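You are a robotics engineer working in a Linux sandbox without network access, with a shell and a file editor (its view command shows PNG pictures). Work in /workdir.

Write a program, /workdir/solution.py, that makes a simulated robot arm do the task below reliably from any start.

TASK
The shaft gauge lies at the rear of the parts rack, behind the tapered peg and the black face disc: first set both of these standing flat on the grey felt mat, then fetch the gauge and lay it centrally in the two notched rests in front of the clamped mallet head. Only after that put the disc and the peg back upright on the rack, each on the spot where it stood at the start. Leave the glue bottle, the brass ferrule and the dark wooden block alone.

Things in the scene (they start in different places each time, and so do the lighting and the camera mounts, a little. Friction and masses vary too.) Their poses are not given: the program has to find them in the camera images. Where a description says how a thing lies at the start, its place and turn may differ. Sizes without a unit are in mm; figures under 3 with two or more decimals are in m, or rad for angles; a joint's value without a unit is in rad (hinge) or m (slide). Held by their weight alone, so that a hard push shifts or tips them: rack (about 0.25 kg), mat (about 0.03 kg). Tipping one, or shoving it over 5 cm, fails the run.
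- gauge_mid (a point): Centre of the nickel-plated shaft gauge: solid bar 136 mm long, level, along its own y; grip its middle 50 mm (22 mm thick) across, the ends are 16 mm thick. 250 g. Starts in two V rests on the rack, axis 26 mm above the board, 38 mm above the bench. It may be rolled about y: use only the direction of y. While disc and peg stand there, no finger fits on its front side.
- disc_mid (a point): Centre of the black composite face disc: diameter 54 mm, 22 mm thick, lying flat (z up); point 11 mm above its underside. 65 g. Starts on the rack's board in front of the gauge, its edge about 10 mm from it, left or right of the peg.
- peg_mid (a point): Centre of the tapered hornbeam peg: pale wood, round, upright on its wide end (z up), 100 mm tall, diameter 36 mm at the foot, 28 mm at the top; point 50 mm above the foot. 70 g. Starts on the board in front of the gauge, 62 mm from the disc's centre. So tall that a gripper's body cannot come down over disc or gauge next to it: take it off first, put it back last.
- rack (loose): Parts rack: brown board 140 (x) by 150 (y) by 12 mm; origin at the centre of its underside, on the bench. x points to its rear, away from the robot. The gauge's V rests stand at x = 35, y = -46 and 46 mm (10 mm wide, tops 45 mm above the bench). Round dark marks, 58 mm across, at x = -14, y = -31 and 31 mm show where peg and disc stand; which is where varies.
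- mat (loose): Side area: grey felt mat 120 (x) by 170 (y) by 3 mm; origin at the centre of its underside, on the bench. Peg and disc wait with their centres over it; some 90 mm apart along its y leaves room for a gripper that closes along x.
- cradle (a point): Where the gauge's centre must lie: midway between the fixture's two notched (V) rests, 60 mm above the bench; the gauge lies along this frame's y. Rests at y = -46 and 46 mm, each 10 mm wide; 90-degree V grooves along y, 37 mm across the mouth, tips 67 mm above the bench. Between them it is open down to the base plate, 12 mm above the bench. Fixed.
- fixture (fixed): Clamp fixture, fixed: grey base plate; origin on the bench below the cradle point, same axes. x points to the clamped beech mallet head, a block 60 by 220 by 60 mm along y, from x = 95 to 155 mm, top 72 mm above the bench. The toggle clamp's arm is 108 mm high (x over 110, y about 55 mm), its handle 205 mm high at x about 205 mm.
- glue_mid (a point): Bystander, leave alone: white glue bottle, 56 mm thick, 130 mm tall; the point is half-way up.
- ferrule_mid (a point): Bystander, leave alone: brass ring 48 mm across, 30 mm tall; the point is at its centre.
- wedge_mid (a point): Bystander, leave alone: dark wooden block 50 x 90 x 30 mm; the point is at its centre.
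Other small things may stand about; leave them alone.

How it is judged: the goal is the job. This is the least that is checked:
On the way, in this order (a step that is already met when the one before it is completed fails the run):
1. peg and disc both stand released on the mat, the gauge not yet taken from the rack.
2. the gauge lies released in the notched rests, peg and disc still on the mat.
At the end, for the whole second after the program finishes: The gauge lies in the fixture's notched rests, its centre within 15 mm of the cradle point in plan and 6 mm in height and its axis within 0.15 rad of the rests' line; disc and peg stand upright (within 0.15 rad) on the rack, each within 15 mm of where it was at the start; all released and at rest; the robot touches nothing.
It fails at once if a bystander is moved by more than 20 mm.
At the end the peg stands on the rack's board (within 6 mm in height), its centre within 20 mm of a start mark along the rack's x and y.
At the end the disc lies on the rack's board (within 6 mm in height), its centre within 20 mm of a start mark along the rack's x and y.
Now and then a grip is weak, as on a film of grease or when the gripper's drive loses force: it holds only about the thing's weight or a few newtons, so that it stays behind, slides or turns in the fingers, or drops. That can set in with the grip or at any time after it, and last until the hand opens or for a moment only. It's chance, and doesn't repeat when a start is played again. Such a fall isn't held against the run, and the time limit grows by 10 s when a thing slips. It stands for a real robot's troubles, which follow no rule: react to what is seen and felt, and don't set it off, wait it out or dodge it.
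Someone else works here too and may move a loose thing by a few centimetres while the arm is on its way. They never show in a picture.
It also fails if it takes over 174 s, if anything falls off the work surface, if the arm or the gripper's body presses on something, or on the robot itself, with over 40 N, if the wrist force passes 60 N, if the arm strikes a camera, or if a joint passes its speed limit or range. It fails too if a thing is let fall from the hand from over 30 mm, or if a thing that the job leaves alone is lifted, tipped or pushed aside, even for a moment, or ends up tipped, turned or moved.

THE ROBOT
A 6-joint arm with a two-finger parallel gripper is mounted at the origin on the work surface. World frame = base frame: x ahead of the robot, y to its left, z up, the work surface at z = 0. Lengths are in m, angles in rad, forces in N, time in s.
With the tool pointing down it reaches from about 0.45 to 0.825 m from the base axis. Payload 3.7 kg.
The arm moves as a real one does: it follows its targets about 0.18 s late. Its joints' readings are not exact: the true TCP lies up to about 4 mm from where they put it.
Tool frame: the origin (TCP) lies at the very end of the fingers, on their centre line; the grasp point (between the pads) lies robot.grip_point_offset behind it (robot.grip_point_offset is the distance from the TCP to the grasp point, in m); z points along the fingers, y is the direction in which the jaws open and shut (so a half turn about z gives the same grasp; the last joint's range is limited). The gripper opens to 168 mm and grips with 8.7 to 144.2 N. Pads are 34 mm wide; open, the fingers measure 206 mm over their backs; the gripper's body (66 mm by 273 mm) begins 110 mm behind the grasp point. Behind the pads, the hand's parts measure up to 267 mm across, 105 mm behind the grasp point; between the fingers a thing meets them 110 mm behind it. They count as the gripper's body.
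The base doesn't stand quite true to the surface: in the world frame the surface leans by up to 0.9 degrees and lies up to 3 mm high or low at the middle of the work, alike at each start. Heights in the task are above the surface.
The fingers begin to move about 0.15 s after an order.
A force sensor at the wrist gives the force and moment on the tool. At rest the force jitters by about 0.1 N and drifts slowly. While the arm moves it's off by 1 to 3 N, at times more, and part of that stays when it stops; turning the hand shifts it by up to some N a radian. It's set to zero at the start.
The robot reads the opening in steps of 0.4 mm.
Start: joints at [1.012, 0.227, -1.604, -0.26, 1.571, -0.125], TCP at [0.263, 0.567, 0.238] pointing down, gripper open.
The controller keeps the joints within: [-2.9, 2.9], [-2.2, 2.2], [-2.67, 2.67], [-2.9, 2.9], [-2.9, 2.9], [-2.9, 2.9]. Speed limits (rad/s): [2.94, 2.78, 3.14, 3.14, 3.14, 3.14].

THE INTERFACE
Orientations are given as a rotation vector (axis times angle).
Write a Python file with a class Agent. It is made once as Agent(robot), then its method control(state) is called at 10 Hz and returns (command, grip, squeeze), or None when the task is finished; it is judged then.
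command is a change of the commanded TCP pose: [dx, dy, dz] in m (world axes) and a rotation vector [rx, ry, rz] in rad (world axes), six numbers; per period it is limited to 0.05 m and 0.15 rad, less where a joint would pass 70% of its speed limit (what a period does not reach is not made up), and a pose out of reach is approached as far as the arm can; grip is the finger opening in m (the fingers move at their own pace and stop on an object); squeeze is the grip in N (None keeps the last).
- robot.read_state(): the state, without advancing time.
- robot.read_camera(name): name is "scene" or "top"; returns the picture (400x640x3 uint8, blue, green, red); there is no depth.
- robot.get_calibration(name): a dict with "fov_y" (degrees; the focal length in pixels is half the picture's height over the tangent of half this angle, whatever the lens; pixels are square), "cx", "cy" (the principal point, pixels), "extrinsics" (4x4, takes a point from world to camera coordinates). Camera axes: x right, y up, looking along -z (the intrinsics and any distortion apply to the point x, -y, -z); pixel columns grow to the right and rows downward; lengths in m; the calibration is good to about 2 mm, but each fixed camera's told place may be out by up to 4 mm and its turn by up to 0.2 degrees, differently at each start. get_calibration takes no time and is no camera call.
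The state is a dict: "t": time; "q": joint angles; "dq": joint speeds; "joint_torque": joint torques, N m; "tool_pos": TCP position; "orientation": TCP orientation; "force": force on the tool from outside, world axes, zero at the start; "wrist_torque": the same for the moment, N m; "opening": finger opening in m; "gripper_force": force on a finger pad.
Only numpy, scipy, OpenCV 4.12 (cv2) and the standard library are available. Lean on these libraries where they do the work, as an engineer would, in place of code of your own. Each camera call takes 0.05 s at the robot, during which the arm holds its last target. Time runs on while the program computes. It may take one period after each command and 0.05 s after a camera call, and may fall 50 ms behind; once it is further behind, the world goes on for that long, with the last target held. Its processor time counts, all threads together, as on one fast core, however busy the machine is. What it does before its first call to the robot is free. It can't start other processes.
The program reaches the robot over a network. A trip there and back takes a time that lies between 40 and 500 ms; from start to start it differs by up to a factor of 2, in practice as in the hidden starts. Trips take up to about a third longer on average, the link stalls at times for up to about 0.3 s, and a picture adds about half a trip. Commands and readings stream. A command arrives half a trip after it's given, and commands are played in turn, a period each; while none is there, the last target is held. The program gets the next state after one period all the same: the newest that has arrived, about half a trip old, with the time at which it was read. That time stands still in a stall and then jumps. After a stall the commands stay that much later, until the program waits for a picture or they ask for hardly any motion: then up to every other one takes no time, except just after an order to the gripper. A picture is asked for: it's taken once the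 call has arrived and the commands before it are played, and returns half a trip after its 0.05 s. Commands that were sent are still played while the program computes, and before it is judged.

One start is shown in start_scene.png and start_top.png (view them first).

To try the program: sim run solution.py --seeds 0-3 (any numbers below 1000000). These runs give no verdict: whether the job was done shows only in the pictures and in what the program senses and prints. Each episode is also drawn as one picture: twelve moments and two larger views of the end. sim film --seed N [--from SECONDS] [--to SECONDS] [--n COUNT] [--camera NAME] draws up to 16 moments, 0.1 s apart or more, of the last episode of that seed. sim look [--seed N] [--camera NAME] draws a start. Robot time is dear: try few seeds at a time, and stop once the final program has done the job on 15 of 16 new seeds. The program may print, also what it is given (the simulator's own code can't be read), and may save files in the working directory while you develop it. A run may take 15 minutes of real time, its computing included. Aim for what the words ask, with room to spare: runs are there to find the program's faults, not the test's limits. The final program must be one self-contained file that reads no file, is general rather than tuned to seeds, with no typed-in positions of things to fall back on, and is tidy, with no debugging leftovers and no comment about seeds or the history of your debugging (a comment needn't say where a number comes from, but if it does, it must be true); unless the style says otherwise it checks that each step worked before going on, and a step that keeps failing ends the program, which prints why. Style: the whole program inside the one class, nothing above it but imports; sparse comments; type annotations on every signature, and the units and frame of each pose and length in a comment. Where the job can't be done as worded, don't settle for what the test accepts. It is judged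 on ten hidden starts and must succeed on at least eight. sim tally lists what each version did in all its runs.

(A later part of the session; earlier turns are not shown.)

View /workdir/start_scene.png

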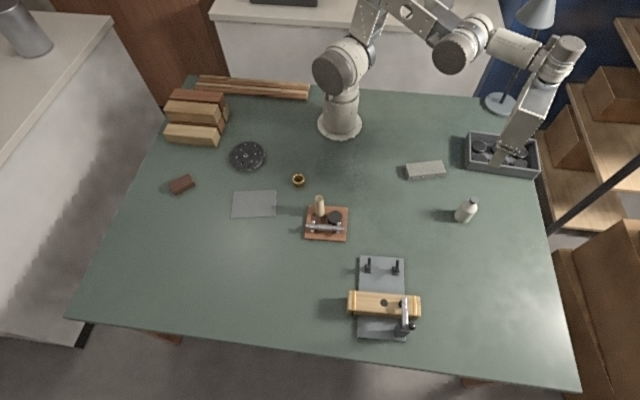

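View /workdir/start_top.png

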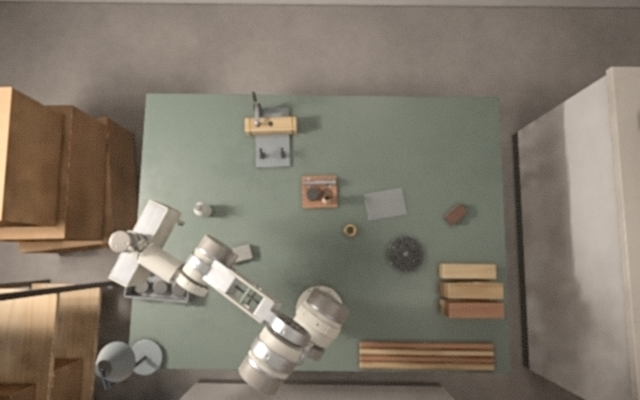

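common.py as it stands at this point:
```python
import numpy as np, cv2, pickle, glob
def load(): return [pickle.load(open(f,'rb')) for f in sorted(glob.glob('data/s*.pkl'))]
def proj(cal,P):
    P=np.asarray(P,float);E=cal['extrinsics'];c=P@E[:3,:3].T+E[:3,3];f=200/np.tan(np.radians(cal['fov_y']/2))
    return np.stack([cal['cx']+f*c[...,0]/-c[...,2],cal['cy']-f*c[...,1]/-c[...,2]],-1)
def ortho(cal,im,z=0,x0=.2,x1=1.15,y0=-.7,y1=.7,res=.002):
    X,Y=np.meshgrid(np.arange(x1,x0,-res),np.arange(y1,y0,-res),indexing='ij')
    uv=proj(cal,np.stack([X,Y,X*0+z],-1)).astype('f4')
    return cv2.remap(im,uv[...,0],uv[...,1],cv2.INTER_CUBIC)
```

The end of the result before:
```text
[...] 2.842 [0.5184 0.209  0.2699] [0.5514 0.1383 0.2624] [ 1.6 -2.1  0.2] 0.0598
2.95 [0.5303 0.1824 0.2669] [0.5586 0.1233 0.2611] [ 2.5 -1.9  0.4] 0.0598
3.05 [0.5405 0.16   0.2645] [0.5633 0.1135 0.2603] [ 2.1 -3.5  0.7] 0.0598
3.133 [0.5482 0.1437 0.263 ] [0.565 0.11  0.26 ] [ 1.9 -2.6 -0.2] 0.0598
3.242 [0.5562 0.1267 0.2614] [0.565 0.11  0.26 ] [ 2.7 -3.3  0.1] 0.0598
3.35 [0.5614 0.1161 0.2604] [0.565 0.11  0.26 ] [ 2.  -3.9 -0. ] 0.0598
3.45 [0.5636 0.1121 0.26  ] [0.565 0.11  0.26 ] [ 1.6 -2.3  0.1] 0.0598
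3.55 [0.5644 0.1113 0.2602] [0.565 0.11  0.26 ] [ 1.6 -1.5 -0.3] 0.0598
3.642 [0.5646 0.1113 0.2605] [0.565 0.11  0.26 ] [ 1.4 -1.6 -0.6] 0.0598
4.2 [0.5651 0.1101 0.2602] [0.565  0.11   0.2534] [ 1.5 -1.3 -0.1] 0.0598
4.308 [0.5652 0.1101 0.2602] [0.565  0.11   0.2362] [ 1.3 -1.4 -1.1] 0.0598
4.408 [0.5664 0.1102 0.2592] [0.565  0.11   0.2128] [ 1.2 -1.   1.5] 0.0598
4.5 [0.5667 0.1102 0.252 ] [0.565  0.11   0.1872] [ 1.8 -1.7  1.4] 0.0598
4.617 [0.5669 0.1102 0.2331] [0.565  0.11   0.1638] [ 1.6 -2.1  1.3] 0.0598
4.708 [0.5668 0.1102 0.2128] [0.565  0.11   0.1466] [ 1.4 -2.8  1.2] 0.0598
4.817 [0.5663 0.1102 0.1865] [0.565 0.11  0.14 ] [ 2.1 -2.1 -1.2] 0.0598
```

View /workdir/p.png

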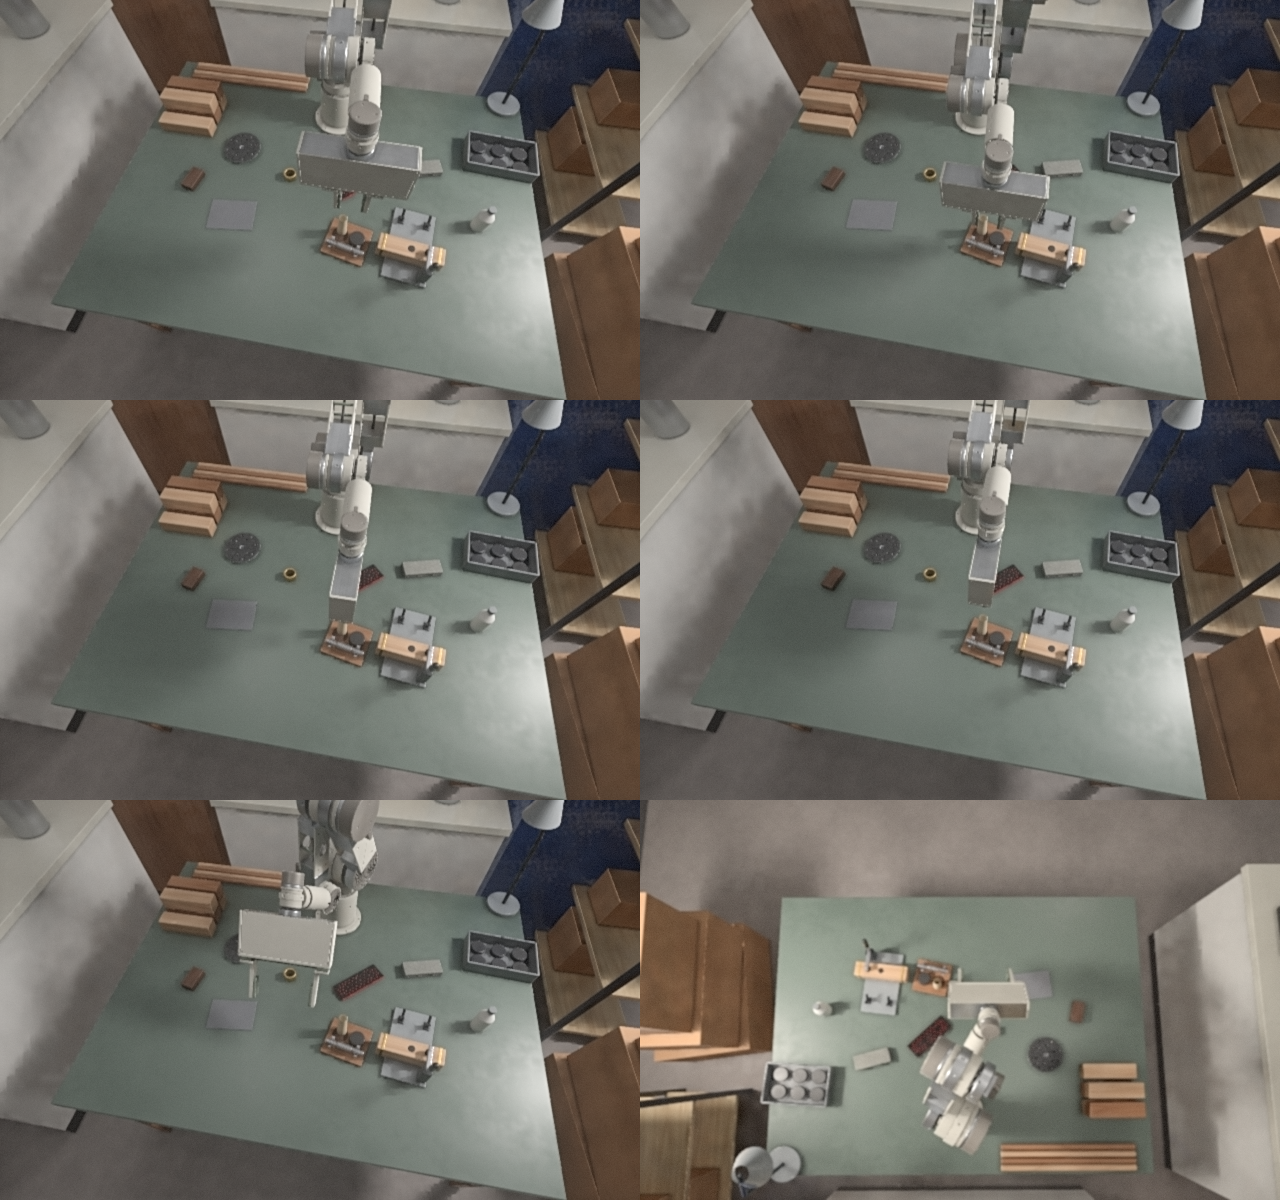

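```bash
cd /workdir; python3 -c "
from common import *
P=np.array([[.7,-.35,.003],[.76,0,.0045],[.5016,-.1,.0004],[.6216,-.5,.0013],[.3316,.4,-.0015]])
A=np.c_[P[:,:2],np.ones(5)];c=np.linalg.lstsq(A,P[:,2],rcond=None)[0];print(c,A@c-P[:,2])
D=load()
rows=[]
for i in (0,3,6,7,8,11):
  d=D[i];im=ortho(d['cal_scene'],d['scene'][0],res=.0025,x0=.25,x1=.95).astype('f4')+4
  L=np.log(cv2.GaussianBlur(im,(0,0),1));a=L[...,2]-L[...,1];b=L[...,0]-L[...,1]
  print(np.median(a),np.median(b));a-=np.median(a);b-=np.median(b)
  f=lambda x:cv2.applyColorMap(np.clip(x*255,0,255).astype('u1'),cv2.COLORMAP_TURBO)
  rows.append(np.hstack([im.clip(0,255).astype('u1'),f(a*1.8+.15),f(b*1.6+.65)]))
cv2.imwrite('p.png',np.vstack(rows))
"
```

View /workdir/p.png

```text
[ 0.01573701  0.00188779 -0.00742639] [-7.12103914e-05  3.37369712e-05 -1.21485089e-04  1.11839499e-04
  4.71190095e-05]
-0.06498623 -0.07560301
-0.06658459 -0.07745743
-0.043609142 -0.07432747
-0.059094906 -0.071425915
-0.06303954 -0.07602167
-0.04850006 -0.07184315
```

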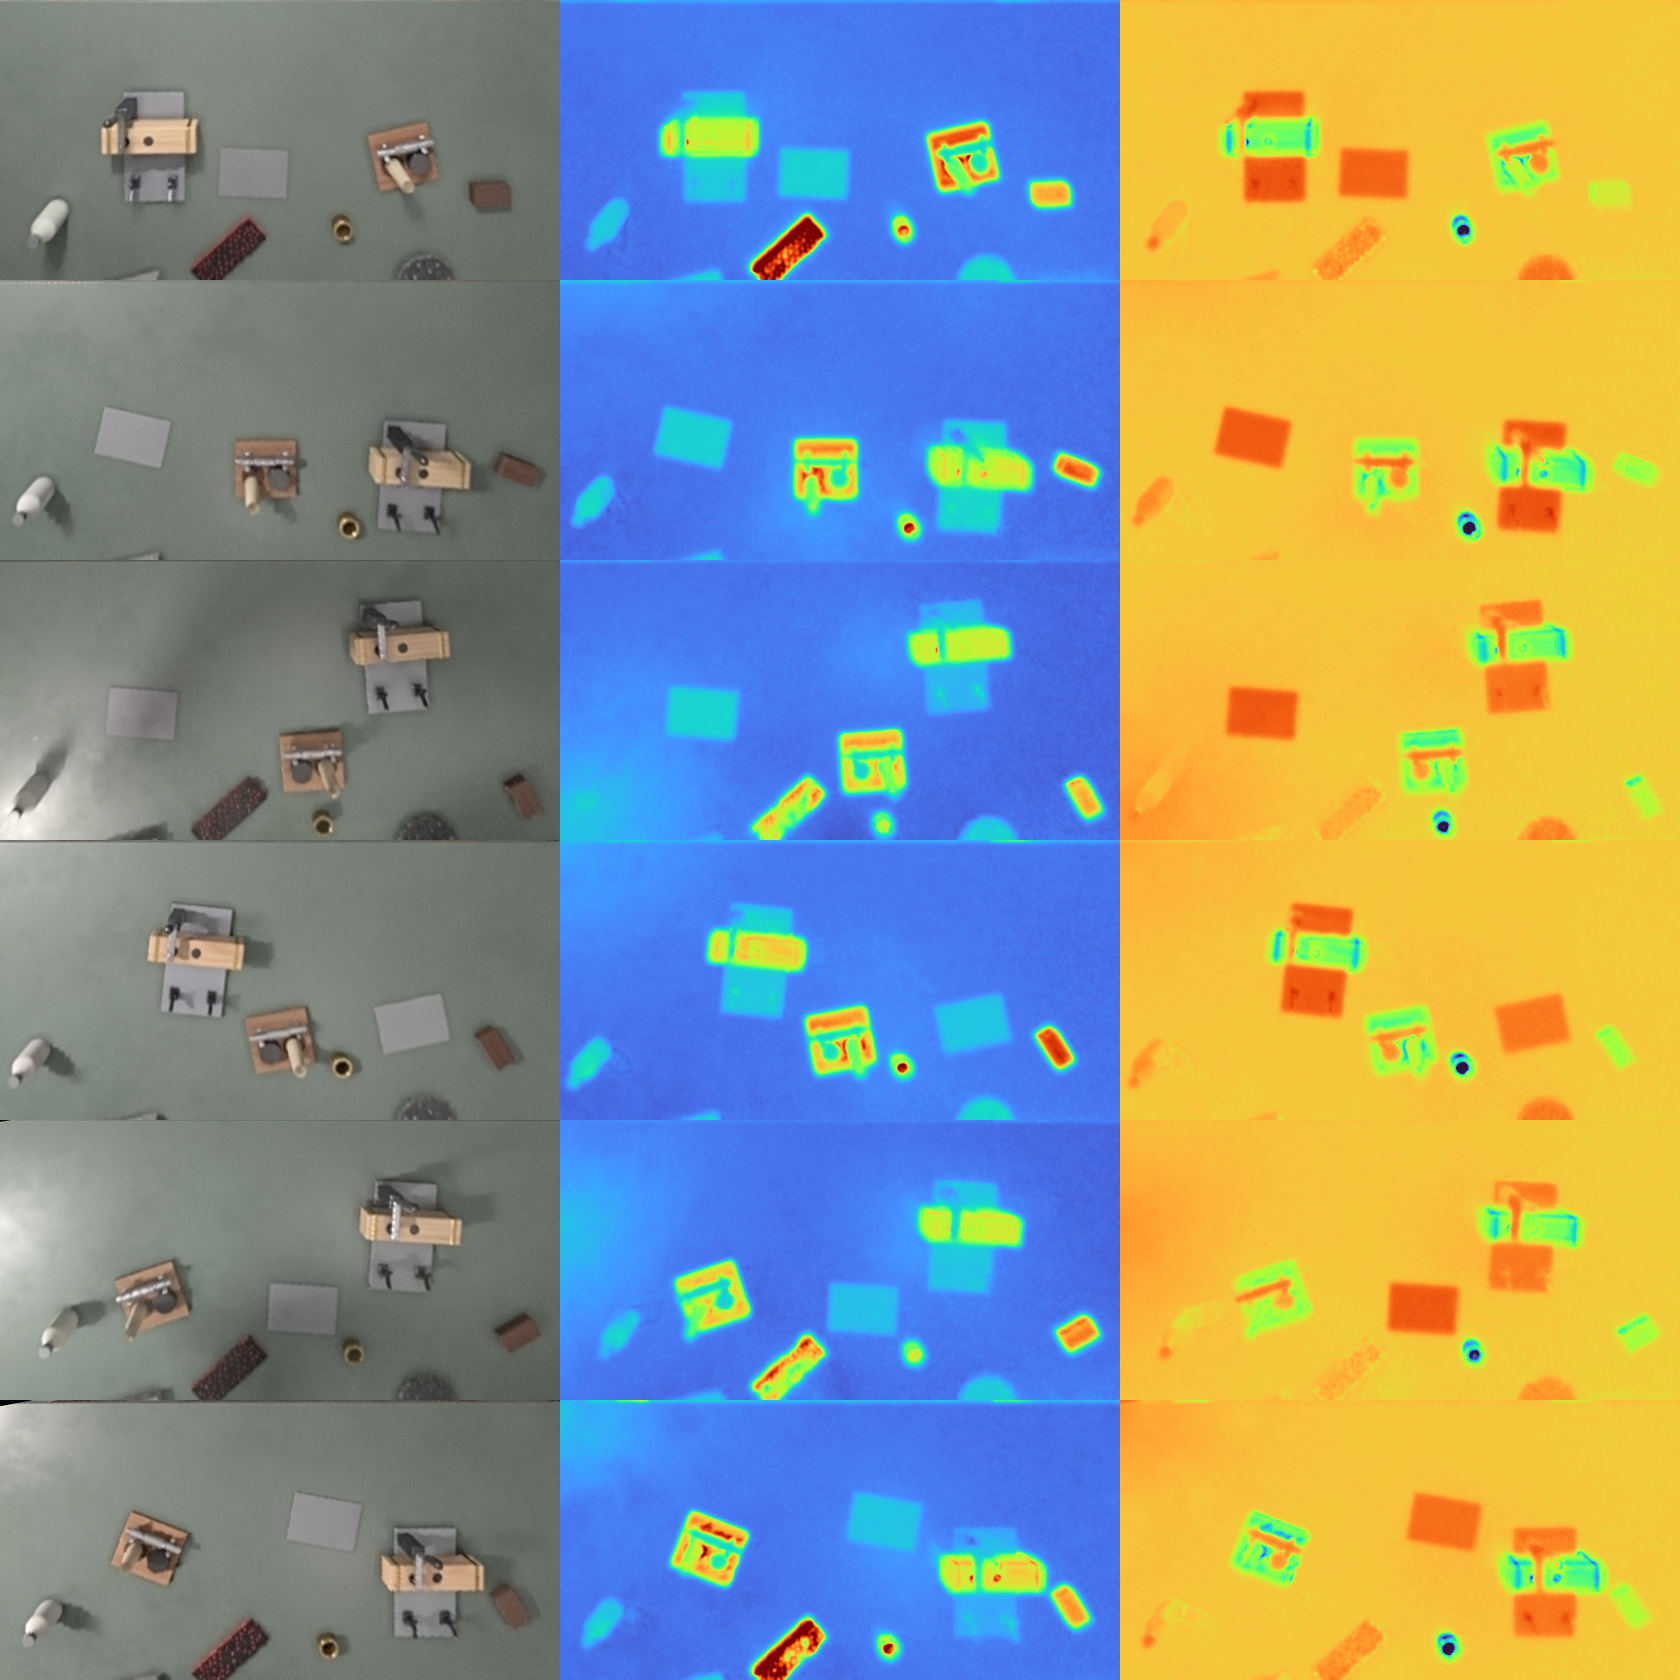

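```bash
cd /workdir; cat > fk.py <<'E'
from common import *
from scipy.optimize import least_squares
from scipy.spatial.transform import Rotation as R
log,pics=pickle.load(open('probe.pkl','rb'))
Q=np.array([l[0]['q'] for l in log]);P=np.array([l[0]['tool_pos'] for l in log]);O=R.from_rotvec([l[0]['orientation'] for l in log])
def fk(p):
    h,a0,a,b,d,l,L,b2=p;q=Q.T
    e=np.c_[np.cos(q[0]),np.sin(q[0]),0*q[0]];n=np.c_[-np.sin(q[0]),np.cos(q[0]),0*q[0]];Z=np.array([0,0,1.])
    dr=lambda t:np.sin(t)[:,None]*e+np.cos(t)[:,None]*Z
    return h*Z+a0*e+a*dr(q[1])+b*dr(q[1]-q[2])+b2*dr(q[1]-q[2]+np.pi/2)+d*n+l*dr(q[1]-q[2]+q[3])+L*O.as_matrix()[:,:,2]
r=least_squares(lambda p:(fk(p)-P).ravel(),[.2,0,.4,.3,.07,.2,.3,0]);print(r.x.round(4),np.abs(r.fun).max())
i=np.argmax(np.abs(Q[:,3]));print(Q[i],P[i],Q.min(0),Q.max(0))
c=np.array([l[1] for l in log])
for k in range(150,260,3):print(k,(P[k]-c[k]).round(4),log[k][0]['dq'].round(2))
E
python3 fk.py
```

```text
[ 0.3096  0.      0.3346  0.3257  0.078   0.2302  0.3134 -0.    ] 4.440892098500626e-16
[-0.51453411  0.47351976 -2.63306632 -2.22382445  1.91511882 -0.39021553] [ 0.55105021 -0.10039993  0.20009676] [-0.77692146 -0.63219956 -2.63311253 -2.22382445  1.56945548 -1.56641161] [ 1.01189263  1.02495061 -0.87264292 -0.07271759  1.91513751  0.72702092]
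150 [-0.0004  0.0004  0.0001] [ 0. -0. -0. -0. -0. -0.]
153 [-0.0074  0.0039 -0.0003] [-0.01  0.05  0.01 -0.03 -0.   -0.01]
156 [-0.0143  0.0076 -0.    ] [-0.03  0.16  0.07 -0.09  0.   -0.03]
159 [-0.0193  0.0103  0.0001] [-0.04  0.24  0.11 -0.13 -0.   -0.04]
162 [-0.0231  0.0123  0.0002] [-0.05  0.3   0.16 -0.14  0.   -0.05]
165 [-0.0252  0.0135  0.0001] [-0.05  0.32  0.2  -0.12  0.   -0.05]
168 [-0.0257  0.0137 -0.    ] [-0.05  0.32  0.23 -0.09 -0.   -0.04]
171 [-0.0244  0.0129 -0.0002] [-0.04  0.29  0.24 -0.05  0.   -0.04]
174 [-0.0219  0.0117  0.0002] [-0.03  0.26  0.23 -0.03 -0.   -0.03]
177 [-0.0165  0.0089  0.0002] [-0.02  0.21  0.2  -0.    0.   -0.02]
180 [-0.0095  0.0052  0.0003] [-0.02  0.14  0.14  0.    0.   -0.02]
183 [-0.0022  0.0013  0.0002] [-0.01  0.06  0.06  0.01  0.   -0.01]
186 [-0.      0.0002  0.0003] [ 0.  0.  0.  0. -0.  0.]
189 [0.0001 0.0001 0.0002] [-0.  0. -0.  0.  0. -0.]
192 [0.0001 0.0001 0.0002] [ 0.  0.  0. -0. -0. -0.]
195 [-0.  0. -0.] [ 0.  0. -0.  0. -0. -0.]
198 [-0.  0. -0.] [0. 0. 0. 0. 0. 0.]
201 [-0. -0. -0.] [ 0. -0. -0. -0. -0. -0.]
204 [ 0. -0. -0.] [ 0. -0. -0.  0.  0.  0.]
207 [ 0.  0. -0.] [ 0. -0. -0. -0. -0. -0.]
210 [ 0.  0. -0.] [ 0.  0. -0.  0.  0.  0.]
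213 [-0.  0. -0.] [-0.  0.  0. -0.  0. -0.]
216 [ 0.0009 -0.0001 -0.0003] [-0.04 -0.11 -0.3  -0.39  0.07 -0.04]
219 [ 0.0025 -0.0004  0.0002] [-0.17 -0.24 -0.99 -1.51  0.3  -0.12]
222 [ 0.0044 -0.0019  0.0021] [-0.24  0.53 -0.83 -2.14  0.41 -0.08]
225 [ 0.002  -0.0022 -0.0048] [-0.14  0.82 -0.23 -1.2   0.21 -0.01]
228 [ 0.0017 -0.0012 -0.0001] [-0.07  0.49 -0.05 -0.61  0.11 -0.  ]
231 [ 0.0009 -0.0003 -0.0005] [-0.   -0.02 -0.    0.07  0.    0.  ]
234 [-0.0007 -0.001  -0.009 ] [ 0.17 -1.01  0.21  1.64 -0.29 -0.  ]
237 [ 0.0034 -0.002  -0.0028] [ 0.24 -0.62  0.78  2.14 -0.41  0.07]
240 [ 0.0044 -0.0015 -0.0009] [ 0.19  0.16  1.03  1.64 -0.32  0.12]
243 [ 0.0394 -0.0005 -0.0023] [ 0.05  0.13  0.32  0.48 -0.09  0.03]
246 [ 0.0168 -0.0001  0.0175] [-0.1  -0.5  -0.41  0.01 -0.01 -0.08]
249 [ 0.0013 -0.0001  0.0753] [ 0.    0.11 -0.11 -0.12 -0.   -0.01]
252 [ 0.0044 -0.0014  0.1185] [ 0.    0.49 -0.38 -0.84  0.    0.  ]
255 [ 0.003  -0.0009  0.059 ] [ 0.    0.76 -0.22 -0.95 -0.   -0.  ]
258 [-0.0007  0.0004  0.0018] [ 0.    0.28 -0.03 -0.3  -0.   -0.  ]
```

```bash
cd /workdir; cat > solution.py <<'E'
from collections.abc import Callable, Generator, Iterable
from itertools import product
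from typing import Any

import cv2
import numpy as np
from scipy.ndimage import map_coordinates
from scipy.optimize import minimize
from scipy.spatial.transform import Rotation


class Agent:
    """Clears the rack, lays the shaft gauge in the fixture and puts disc and peg back.

    Lengths are in m, angles in rad, forces in N. Unless marked "world", positions are in the
    bench frame: the world frame leaned so that the bench top is z = 0.
    A thing's pose is (x, y, z, yaw), its origin on its underside (a lying rod's: on its axis).
    A hand pose is (x, y, z, yaw, tilt) of the TCP; at yaw 0 the jaws close along y, and a
    positive tilt swings the finger tips about that axis towards the hand's x.
    """

    # The bench top in the world frame, measured by touching it: z at the base (m), dz/dx, dz/dy.
    BENCH = (-0.0074, 0.0157, 0.0019)
    WORK_AREA = ((0.30, 0.86), (-0.62, 0.62))  # m, x and y ranges searched

    @staticmethod
    def box(x0: float, x1: float, y0: float, y1: float, z0: float, z1: float) -> np.ndarray:
        return np.array(list(product((x0, x1), (y0, y1), (z0, z1))))

    @staticmethod
    def rod(axis: int, *rings: tuple[float, float]) -> np.ndarray:
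        """Vertices of a round solid from (place along the axis, radius) pairs, in m."""
        turn = np.linspace(0, 2 * np.pi, 16, endpoint=False)
        points = [(at, r * np.cos(t), r * np.sin(t)) for at, r in rings for t in turn]
        return np.roll(points, axis, axis=1)

    # Convex solids as (colour, vertices in m in the thing's frame); the first is searched for.
    SHAPES = {
        "rack": [("board", box(-0.07, 0.07, -0.075, 0.075, 0.004, 0.012))],
        "mat": [("grey", box(-0.06, 0.06, -0.085, 0.085, 0, 0.003))],
        "fixture": [("wood", box(0.095, 0.155, -0.11, 0.11, 0.012, 0.072)),
                    ("grey", box(-0.05, 0.22, -0.075, 0.075, 0.004, 0.012))],
        "peg": [("pale", rod(2, (0, 0.018), (0.1, 0.014)))],
        "fallen peg": [("pale", rod(0, (-0.05, 0.018), (0.05, 0.014)))],
        "disc": [("black", rod(2, (0, 0.027), (0.022, 0.027)))],
        "gauge": [("steel", rod(1, (-0.068, 0.008), (0, 0.011), (0.068, 0.008)))],
        "bottle": [("white", rod(2, (0, 0.028), (0.095, 0.028), (0.13, 0.01)))],
    }

    @staticmethod
    def placed(pose: np.ndarray, points: Any) -> np.ndarray:
        """Points (m) from a thing's frame to the bench frame."""
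        c, s = np.cos(pose[3]), np.sin(pose[3])
        return np.asarray(points) @ np.array([[c, s, 0], [-s, c, 0], [0, 0, 1]]) + pose[:3]

    class View:
        """One picture, as maps of how well each pixel fits each colour."""

        def __init__(self, picture: np.ndarray, camera: np.ndarray) -> None:
            self.camera = camera  # 3 x 4, bench frame (m) to homogeneous pixels
            self.seen = np.ones(picture.shape[:2], np.float32)
            log = np.log(cv2.GaussianBlur(picture.astype(np.float32), (0, 0), 0.6) + 4)
            (x0, x1), (y0, y1) = Agent.WORK_AREA
            log -= np.median(log[self.mask(Agent.box(x0, x1, y0, y1, 0, 0)) > 0][::5], axis=0)
            # Colour ratios against the bench's own do not change in shadow or in tinted light.
            self.light = log.mean(axis=2)
            self.red, self.blue = log[..., 2] - log[..., 1], log[..., 0] - log[..., 1]
            red, blue, ramp = self.red, self.blue, self.ramp
            self.colours = {
                "grey": ramp(blue, 0.01, 0.11),
                "wood": ramp(blue, -0.02, -0.12),
                "board": ramp(red, 0.08, 0.28) * ramp(blue, 0.03, -0.03),
                "pale": ramp(blue + 0.5 * red, 0.0, -0.06) * ramp(red, 0.04, 0.12) * ramp(self.light, -0.6, -0.3),
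                "black": ramp(self.light, -0.05, -0.35) * ramp(blue, -0.04, 0.04) * ramp(red, 0.0, 0.06),
                "steel": ramp(blue, -0.04, 0.05) * ramp(self.light, -0.4, -0.1),
                "white": ramp(red, 0.01, 0.08) * ramp(blue, -0.05, 0.0) * ramp(self.light, -0.3, 0.2),
            }

        @staticmethod
        def ramp(value: np.ndarray, zero: float, one: float) -> np.ndarray:
            return np.clip((value - zero) / (one - zero), 0, 1)

        def project(self, points: np.ndarray) -> np.ndarray:
            pixels = points @ self.camera[:, :3].T + self.camera[:, 3]
            return (pixels[..., :2] / pixels[..., 2:]).astype(np.float32)

        def point_at(self, pixel: np.ndarray, z: float) -> np.ndarray:
            """Where a pixel's ray meets the level z (m)."""
            plane = self.camera @ np.array([[1, 0, 0], [0, 1, 0], [0, 0, z], [0, 0, 1]])
            x, y, w = np.linalg.solve(plane, np.append(pixel, 1))
            return np.array([x / w, y / w, z])

        def mask(self, points: np.ndarray) -> np.ndarray:
            hull = np.rint(cv2.convexHull(self.project(points))).astype(np.int32)
            return cv2.fillConvexPoly(np.zeros_like(self.seen), hull, 1)

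        def hide(self, points: np.ndarray) -> None:
            self.seen *= 1 - cv2.dilate(self.mask(points), np.ones((3, 3)))

        def match(self, shape: str, pose: np.ndarray, reach: float) -> tuple[float, np.ndarray]:
            """Slides the silhouette up to `reach` (m); gives the best contrast and its pose."""
            colour, vertices = Agent.SHAPES[shape][0]
            points = Agent.placed(pose, vertices)
            middle = points.mean(axis=0)
            hull, centre = cv2.convexHull(self.project(points)), self.project(middle)
            half = np.ceil(np.abs(hull - centre).max(axis=(0, 1))).astype(int) + 4
            slide = np.ceil(np.abs(self.project(middle + Agent.box(
                -reach, reach, -reach, reach, 0, 0)) - centre).max(axis=0)).astype(int)
            inside = np.zeros(2 * half[::-1] + 1, np.float32)
            cv2.fillConvexPoly(inside, np.rint(16 * (hull - centre + half)).astype(np.int32), 1, shift=4)
            ring = cv2.dilate(inside, np.ones((7, 7))) - inside
            size, at = (2 * (half + slide) + 1).tolist(), centre.tolist()
            seen = cv2.getRectSubPix(self.seen, size, at)
            fit = cv2.getRectSubPix(self.colours[colour], size, at) * seen
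            inner, outer = (cv2.matchTemplate(fit, part, cv2.TM_CCORR)
                            / np.maximum(cv2.matchTemplate(seen, part, cv2.TM_CCORR), 0.6 * part.sum())
                            for part in (inside, ring))
            _, contrast, _, best = cv2.minMaxLoc(inner - outer)
            shift = self.point_at(centre + best - slide, middle[2]) - middle
            return contrast, pose + np.append(shift, 0)

        def edge_fit(self, shape: str, pose: np.ndarray) -> float:
            """How well the silhouettes lie on edges of the right colour."""
            total = 0.0
            for colour, vertices in Agent.SHAPES[shape]:
                hull = cv2.convexHull(self.project(Agent.placed(pose, vertices)))[:, 0]
                side = np.roll(hull, -1, axis=0) - hull
                length = np.linalg.norm(side, axis=1) + 1e-6
                count = 3 if len(hull) > 8 else 24
                along = hull[:, None] + side[:, None] * (np.arange(count)[:, None] + 0.5) / count
                outward = (side[:, ::-1] * (1, -1) / length[:, None])[:, None]
                probes = np.stack([along - 1.2 * outward, along + 1.2 * outward]).transpose(3, 0, 1, 2)[::-1]
                fit, light, seen = (map_coordinates(image, probes, order=1)
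                                    for image in (self.colours[colour], self.light, self.seen))
                step = fit[0] - fit[1] + 0.3 * np.tanh(np.abs(light[0] - light[1]) / 0.3)
                total += (step * seen[0] * seen[1]).mean(axis=1) @ length / length.sum()
            return total

    def camera_matrix(self, name: str) -> np.ndarray:
        calibration = self.robot.get_calibration(name)
        focal = 200 / np.tan(np.radians(calibration["fov_y"]) / 2)
        lens = np.array([[focal, 0, -calibration["cx"]], [0, -focal, -calibration["cy"]], [0, 0, -1]])
        to_world = np.vstack([np.c_[self.lean.as_matrix(), self.origin], (0, 0, 0, 1)])
        return lens @ np.asarray(calibration["extrinsics"])[:3] @ to_world

    def refine(self, views: list[View], shape: str, pose: np.ndarray, free: list[int]) -> np.ndarray:
        """Fits the `free` parts of a pose to the picture's edges."""
        axes = np.diag([0.003, 0.003, 0.003, 0.04])[free]
        start = np.vstack([np.zeros(len(free)), np.eye(len(free))])
        result = minimize(lambda x: -sum(view.edge_fit(shape, pose + x @ axes) for view in views),
                          start[0], method="Nelder-Mead",
                          options={"initial_simplex": start, "xatol": 0.05, "fatol": 1e-3, "maxfev": 120})
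        return pose + result.x @ axes

    def search(self, view: View, shape: str, z: float, yaws: Iterable[float]) -> tuple[float, np.ndarray]:
        """The best match in the whole work area of a thing at height z (m)."""
        xs, ys = (np.arange(low + 0.07, high, 0.14) for low, high in self.WORK_AREA)
        return max((view.match(shape, np.array([x, y, z, yaw]), 0.075)
                    for x, y, yaw in product(xs, ys, yaws)), key=lambda found: found[0])

    def __init__(self, robot: Any) -> None:
        self.robot = robot
        self.lean = Rotation.from_rotvec([self.BENCH[2], -self.BENCH[1], 0])
        self.origin = np.array([0, 0, self.BENCH[0]])  # m, world
        self.cameras = {name: self.camera_matrix(name) for name in ("scene", "top")}
E
cat > t1.py <<'E'
from common import *
import time
from solution import Agent as A
np.set_printoptions(precision=4,suppress=True,linewidth=200)
class Rb:
    def __init__(s,d):s.d=d
    def get_calibration(s,n):return s.d['cal_'+n]
D=load();tiles=[];PL=[]
for i,d in enumerate(D):
    a=A(Rb(d));res={};t=time.process_time()
    for c in('scene','top'):
        v=A.View(d[c][0],a.cameras[c]);r={}
        for sh in('fixture','rack','mat'):
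            sc,p=a.search(v,sh,0,np.arange(-.6,.61,.2));p=a.refine([v],sh,p,[0,1,3]);r[sh]=(sc,p)
            for _,vv in A.SHAPES[sh]: v.hide(A.placed(p,vv))
        sc,p=a.search(v,'bottle',0,[0]);r['bottle']=(sc,p)
        res[c]=r
        if c=='scene':vs=v
    print(i,round(time.process_time()-t,2))
    for sh in r: print('  ',sh,round(res['scene'][sh][0],2),round(res['top'][sh][0],2),res['scene'][sh][1],((res['top'][sh][1]-res['scene'][sh][1])*1000).round(1))
    v=vs;v.seen[:]=1;rk=res['scene']['rack'][1]
    out=[]
    for sh in('peg','disc'):
        c=[v.match(sh,np.r_[A.placed(rk,(-.014,y,.012)),0],.003) for y in(-.031,.031)]
        k=int(np.argmax([x[0] for x in c]));nom=np.r_[A.placed(rk,(-.014,(-.031,.031)[k],.012)),0]
        sc,p=v.match(sh,nom,.05);p=a.refine([v],sh,p,[0,1])
        pts=A.placed(nom,A.SHAPES[sh][0][1]);m=cv2.erode(v.mask(pts),np.ones((3,3)))>0
        print('  ',sh,np.round([x[0] for x in c],2),round(sc,2),((p-nom)*1000).round(1),[np.percentile(x[m],[15,50,85]).round(2) for x in(v.light,v.red,v.blue)])
    nom=np.r_[A.placed(rk,(.035,0,.038)),rk[3]];sc,p=v.match('gauge',nom,.04);p=a.refine([v],'gauge',p,[0,1,3])
    m=cv2.erode(v.mask(A.placed(nom,A.SHAPES['gauge'][0][1])),np.ones((3,3)))>0
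    print('   gauge',round(sc,2),((p-nom)*1000).round(1),[np.percentile(x[m],[15,50,85]).round(2) for x in(v.light,v.red,v.blue)])
    X,Y=np.meshgrid(np.arange(.26,-.09,-.001),np.arange(.13,-.13,-.001),indexing='ij')
    uv=v.project(A.placed(res['scene']['fixture'][1],np.stack([X,Y,X*0+.012],-1)));PL.append(cv2.remap(d['scene'][0],uv[...,0],uv[...,1],cv2.INTER_CUBIC))
    for x in (.22,-.05):cv2.line(PL[-1],(0,int((.26-x)*1000)),(260,int((.26-x)*1000)),(0,0,255))
    for y in (.075,-.075,.046,-.046):cv2.line(PL[-1],(int((.13-y)*1000),0),(int((.13-y)*1000),350),(0,0,255))
cv2.imwrite('p.png',np.vstack([np.hstack(PL[:6]),np.hstack(PL[6:])]))
E
OMP_NUM_THREADS=1 python3 t1.py
```

View /workdir/p.png

```text
0 3.99
   fixture 0.67 0.72 [0.5024 0.3112 0.     0.0148] [-3.1  8.7  0.  -9.4]
   rack 0.56 0.6 [ 0.5638 -0.3027  0.      0.2256] [-7.8  7.   0.   8.5]
   mat 0.6 0.57 [ 0.5194  0.0674  0.     -0.0424] [-4.   7.8  0.  -8.3]
   bottle 0.54 0.43 [0.4283 0.5563 0.     0.    ] [-129.  -94.    0.    0.]
   peg [0.   0.04] 0.05 [-21.3  -5.5   0.    0. ] [array([0.16, 0.39, 0.46]), array([0.15, 0.15, 0.17]), array([-0.09, -0.07, -0.06])]
   disc [ 0.49 -0.  ] 0.49 [2.  5.4 0.  0. ] [array([-0.64, -0.3 , -0.27]), array([0.1 , 0.12, 0.2 ]), array([-0.01,  0.04,  0.05])]
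   gauge 0.59 [-1.1 -2.7  0.  -8.5] [array([0.08, 0.23, 0.38]), array([0.08, 0.1 , 0.14]), array([0.03, 0.05, 0.06])]
1 3.93
   fixture 0.59 0.52 [ 0.4554  0.2989  0.     -0.1335] [20.1 48.5  0.  12.6]
   rack 0.53 0.61 [ 0.5687  0.118   0.     -0.2084] [  9.8   1.2   0.  -10.6]
   mat 0.48 0.59 [ 0.5311 -0.3179  0.      0.1173] [11.9  3.1  0.  -4.8]
   bottle 0.34 0.45 [0.4238 0.587  0.     0.    ] [17.4 -1.5  0.   0. ]
   peg [0.22 0.  ] 0.31 [-16.6  -4.5   0.    0. ] [array([-0.45, -0.13,  0.02]), array([0.16, 0.17, 0.24]), array([-0.13, -0.11, -0.09])]
   disc [0.   0.38] 0.38 [ 5.  -5.9  0.   0. ] [array([-0.42, -0.34, -0.32]), array([0.08, 0.1 , 0.17]), array([-0.03,  0.01,  0.03])]
   gauge 0.5 [-0.5  2.3  0.   4. ] [array([-0.01,  0.13,  0.22]), array([0.08, 0.09, 0.12]), array([0.01, 0.03, 0.04])]
2 3.81
   fixture 0.59 0.64 [ 0.5326 -0.1047  0.     -0.0778] [  8.8  -4.1   0.  -27.4]
   rack 0.59 0.64 [0.4539 0.33   0.     0.0176] [ 8.4 -3.6  0.  -3.2]
   mat 0.64 0.73 [ 0.5323 -0.3042  0.     -0.2226] [ 9.3 -5.2  0.  -6.4]
   bottle 0.53 0.5 [0.4195 0.5429 0.     0.    ] [10.2 -2.7  0.   0. ]
   peg [-0.   0.2] 0.2 [-4.3 -6.7  0.   0. ] [array([-0.13, -0.05,  0.25]), array([0.16, 0.18, 0.21]), array([-0.13, -0.1 , -0.07])]
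   disc [ 0.37 -0.  ] 0.38 [21.  -1.9  0.   0. ] [array([-0.85, -0.73, -0.49]), array([0.09, 0.14, 0.27]), array([-0.11,  0.02,  0.04])]
   gauge 0.46 [-1.9  3.7  0.  13.9] [array([-0.1 ,  0.13,  0.25]), array([0.1 , 0.12, 0.16]), array([-0.  ,  0.03,  0.04])]
3 3.8
   fixture 0.53 0.65 [ 0.3793 -0.3172  0.     -0.0763] [ -0.4   0.2   0.  -10.2]
   rack 0.52 0.55 [0.4831 0.0372 0.     0.0031] [ -0.2   1.7   0.  -14.2]
   mat 0.68 0.6 [ 0.5589  0.3684  0.     -0.2261] [ 3.1  1.1  0.  -6.6]
   bottle 0.6 0.47 [0.4302 0.5931 0.     0.    ] [-130.6 -139.7    0.     0. ]
   peg [0.   0.11] 0.15 [-10.3   3.7   0.    0. ] [array([-0.56,  0.04,  0.39]), array([0.15, 0.17, 0.3 ]), array([-0.14, -0.1 , -0.07])]
   disc [0.44 0.02] 0.44 [1.3 6.5 0.  0. ] [array([-0.42, -0.24, -0.21]), array([0.1 , 0.12, 0.18]), array([-0.  ,  0.04,  0.05])]
   gauge 0.61 [-2.   2.4  0.  -8.2] [array([-0.1 ,  0.15,  0.3 ]), array([0.11, 0.13, 0.16]), array([0.04, 0.07, 0.08])]
4 3.78
   fixture 0.6 0.62 [ 0.4769  0.1135  0.     -0.0135] [ 3.9 -2.1  0.  -4.6]
   rack 0.46 0.58 [ 0.5215  0.3395  0.     -0.4779] [ 2.5 -4.4  0.   3.2]
   mat 0.59 0.63 [ 0.4705 -0.3151  0.     -0.1591] [-0.4 -0.6  0.  -8.7]
   bottle 0.44 0.46 [0.4326 0.5339 0.     0.    ] [ 6.3 -2.3  0.   0. ]
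   peg [0.16 0.  ] 0.16 [9.1 0.5 0.  0. ] [array([-0.12, -0.04,  0.12]), array([0.15, 0.17, 0.19]), array([-0.12, -0.1 , -0.07])]
   disc [-0.    0.36] 0.36 [-1.1 -5.8  0.   0. ] [array([-0.32, -0.26, -0.23]), array([0.08, 0.11, 0.18]), array([-0.02,  0.03,  0.04])]
   gauge 0.61 [-0.4  2.8  0.  -1.9] [array([-0.04,  0.15,  0.25]), array([0.09, 0.11, 0.13]), array([0.05, 0.07, 0.08])]
5 3.57
   fixture 0.66 0.67 [0.5554 0.1728 0.     0.0053] [  3.1  -1.3   0.  -12.7]
   rack 0.53 0.57 [ 0.3838 -0.3466  0.      0.0073] [-1.9 -4.3  0.  15. ]
   mat 0.48 0.5 [ 0.6115 -0.0506  0.     -0.1687] [ 1.9 -3.8  0.   0.1]
   bottle 0.36 0.47 [0.3651 0.4619 0.     0.    ] [ 8.5 -2.1  0.   0. ]
   peg [0.1 0. ] 0.11 [-18.9 -25.9   0.    0. ] [array([-0.01,  0.22,  0.41]), array([0.13, 0.15, 0.16]), array([-0.1 , -0.08, -0.06])]
   disc [-0.04  0.38] 0.42 [17.3  3.   0.   0. ] [array([-0.63, -0.58, -0.47]), array([0.1 , 0.13, 0.21]), array([-0.03,  0.02,  0.05])]
   gauge 0.52 [-4.2 -1.9  0.  24.4] [array([-0.27, -0.02,  0.1 ]), array([0.11, 0.12, 0.17]), array([0.01, 0.04, 0.06])]
6 3.62
   fixture 0.59 0.58 [ 0.6269 -0.2883  0.      0.078 ] [ 1.2 -2.3  0.  -4.1]
   rack 0.48 0.53 [ 0.4517 -0.0783  0.      0.0806] [-2.1 -3.2  0.  -2. ]
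   mat 0.64 0.73 [ 0.5688  0.3457  0.     -0.0807] [-1.3 -3.   0.  -0.1]
   bottle 0.19 0.35 [0.2713 0.3251 0.     0.    ] [ 19.2 138.6   0.    0. ]
   peg [ 0.25 -0.  ] 0.25 [-0.7 -7.9  0.   0. ] [array([-0.12, -0.03,  0.17]), array([0.14, 0.16, 0.17]), array([-0.13, -0.1 , -0.08])]
   disc [0.   0.33] 0.33 [ 2.2 -7.1  0.   0. ] [array([-0.37, -0.31, -0.27]), array([0.08, 0.11, 0.18]), array([-0.05,  0.01,  0.04])]
   gauge 0.61 [-2.  -0.3  0.  -5.6] [array([0.  , 0.21, 0.35]), array([0.09, 0.1 , 0.13]), array([0.03, 0.05, 0.06])]
7 4.15
   fixture 0.58 0.6 [ 0.57    0.2154  0.     -0.1057] [11.7 -1.4  0.  13. ]
   rack 0.55 0.58 [ 0.4546 -0.0003  0.      0.1893] [ 6.9 -1.9  0.   3.8]
   mat 0.47 0.52 [ 0.4924 -0.3293  0.      0.2103] [ 7.7 -2.3  0.  -1.6]
   bottle 0.55 0.49 [0.4283 0.6059 0.     0.    ] [-120.5 -147.2    0.     0. ]
   peg [0.11 0.  ] 0.11 [-7.3  2.3  0.   0. ] [array([-0.09,  0.14,  0.39]), array([0.14, 0.15, 0.19]), array([-0.12, -0.08, -0.06])]
   disc [0.   0.48] 0.48 [ 4.  -9.1  0.   0. ] [array([-0.55, -0.4 , -0.34]), array([0.09, 0.12, 0.21]), array([-0.03,  0.03,  0.05])]
   gauge 0.49 [-2.9  3.1  0.  -3.1] [array([-0.08,  0.18,  0.28]), array([0.09, 0.11, 0.16]), array([-0.01,  0.03,  0.05])]
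8 4.11
   fixture 0.58 0.62 [ 0.5792 -0.295   0.     -0.0581] [ -0.5  -2.    0.  -19.7]
   rack 0.46 0.57 [0.5133 0.3178 0.     0.3216] [-2.8  0.6  0.  -3.7]
   mat 0.67 0.73 [ 0.4797 -0.0553  0.     -0.0662] [-2.2 -0.4  0.   4.9]
   bottle 0.31 0.45 [0.4519 0.5354 0.     0.    ] [-161.5  -85.2    0.     0. ]
   peg [-0.    0.19] 0.19 [-12.8  12.4   0.    0. ] [array([-0.25, -0.15, -0.05]), array([0.14, 0.16, 0.2 ]), array([-0.11, -0.1 , -0.08])]
   disc [ 0.35 -0.01] 0.35 [ 8.2 -2.3  0.   0. ] [array([-0.64, -0.52, -0.33]), array([0.07, 0.1 , 0.19]), array([-0.06,  0.01,  0.03])]
   gauge 0.63 [-1.7  2.   0.  15.9] [array([0.05, 0.29, 0.45]), array([0.07, 0.09, 0.1 ]), array([0.04, 0.06, 0.06])]
9 4.11
   fixture 0.69 0.71 [ 0.5788  0.3309  0.     -0.0473] [ 5.5 -2.3  0.  -5.5]
   rack 0.51 0.56 [ 0.6221 -0.0935  0.     -0.2072] [ 3.4 -3.1  0.   3.9]
   mat 0.6 0.67 [ 0.4391 -0.1864  0.      0.1601] [ 5.8 -1.9  0.   3.7]
   bottle 0.32 0.46 [0.4364 0.605  0.     0.    ] [ 4.9 -8.3  0.   0. ]
   peg [ 0.12 -0.  ] 0.2 [-23.   -5.9   0.    0. ] [array([-0.39, -0.08,  0.33]), array([0.14, 0.16, 0.29]), array([-0.11, -0.09, -0.07])]
   disc [-0.02  0.35] 0.35 [ 7.2 -3.4  0.   0. ] [array([-0.3 , -0.25, -0.2 ]), array([0.08, 0.1 , 0.15]), array([-0.01,  0.03,  0.04])]
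   gauge 0.42 [-2.4  0.1  0.  -2.1] [array([-0.13,  0.16,  0.24]), array([0.07, 0.08, 0.1 ]), array([0.01, 0.03, 0.04])]
10 3.91
   fixture 0.68 0.69 [ 0.4626  0.3     0.     -0.0315] [  2.4  -3.5   0.  -12.7]
   rack 0.46 0.61 [ 0.4349 -0.073   0.     -0.1578] [-2.  -3.   0.  -3.2]
   mat 0.72 0.79 [ 0.5326 -0.3774  0.      0.1658] [-0.9 -1.6  0.   4.6]
   bottle 0.39 0.53 [0.3681 0.416  0.     0.    ] [ 2.3 -2.8  0.   0. ]
   peg [-0.    0.24] 0.24 [-3.8  2.8  0.   0. ] [array([-0.19,  0.02,  0.17]), array([0.13, 0.14, 0.15]), array([-0.11, -0.09, -0.07])]
   disc [0.37 0.  ] 0.37 [5.1 2.7 0.  0. ] [array([-0.75, -0.53, -0.5 ]), array([0.07, 0.1 , 0.17]), array([-0.04,  0.01,  0.02])]
   gauge 0.58 [-1.3 -2.5  0.  -6.1] [array([-0.11,  0.08,  0.19]), array([0.06, 0.07, 0.09]), array([0.04, 0.05, 0.06])]
11 3.82
   fixture 0.63 0.62 [ 0.4144 -0.3557  0.      0.0007] [ -1.8  -1.4   0.  -26.3]
   rack 0.61 0.6 [ 0.5864  0.3242  0.     -0.3735] [-5.1  1.4  0.  -0.3]
   mat 0.53 0.58 [ 0.6477 -0.108   0.     -0.1852] [-1.4  1.4  0.   2.9]
   bottle 0.44 0.49 [0.429  0.5736 0.     0.    ] [-134.9 -111.9    0.     0. ]
   peg [0.   0.17] 0.17 [6.7 7.9 0.  0. ] [array([-0.26, -0.12,  0.16]), array([0.17, 0.2 , 0.22]), array([-0.13, -0.11, -0.08])]
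   disc [0.43 0.  ] 0.43 [ -0.8 -10.8   0.    0. ] [array([-0.95, -0.75, -0.55]), array([0.1 , 0.15, 0.24]), array([-0.05,  0.02,  0.04])]
   gauge 0.59 [-5.2 -2.1  0.   1.1] [array([-0.13,  0.2 ,  0.31]), array([0.09, 0.1 , 0.15]), array([0.01, 0.04, 0.06])]
```

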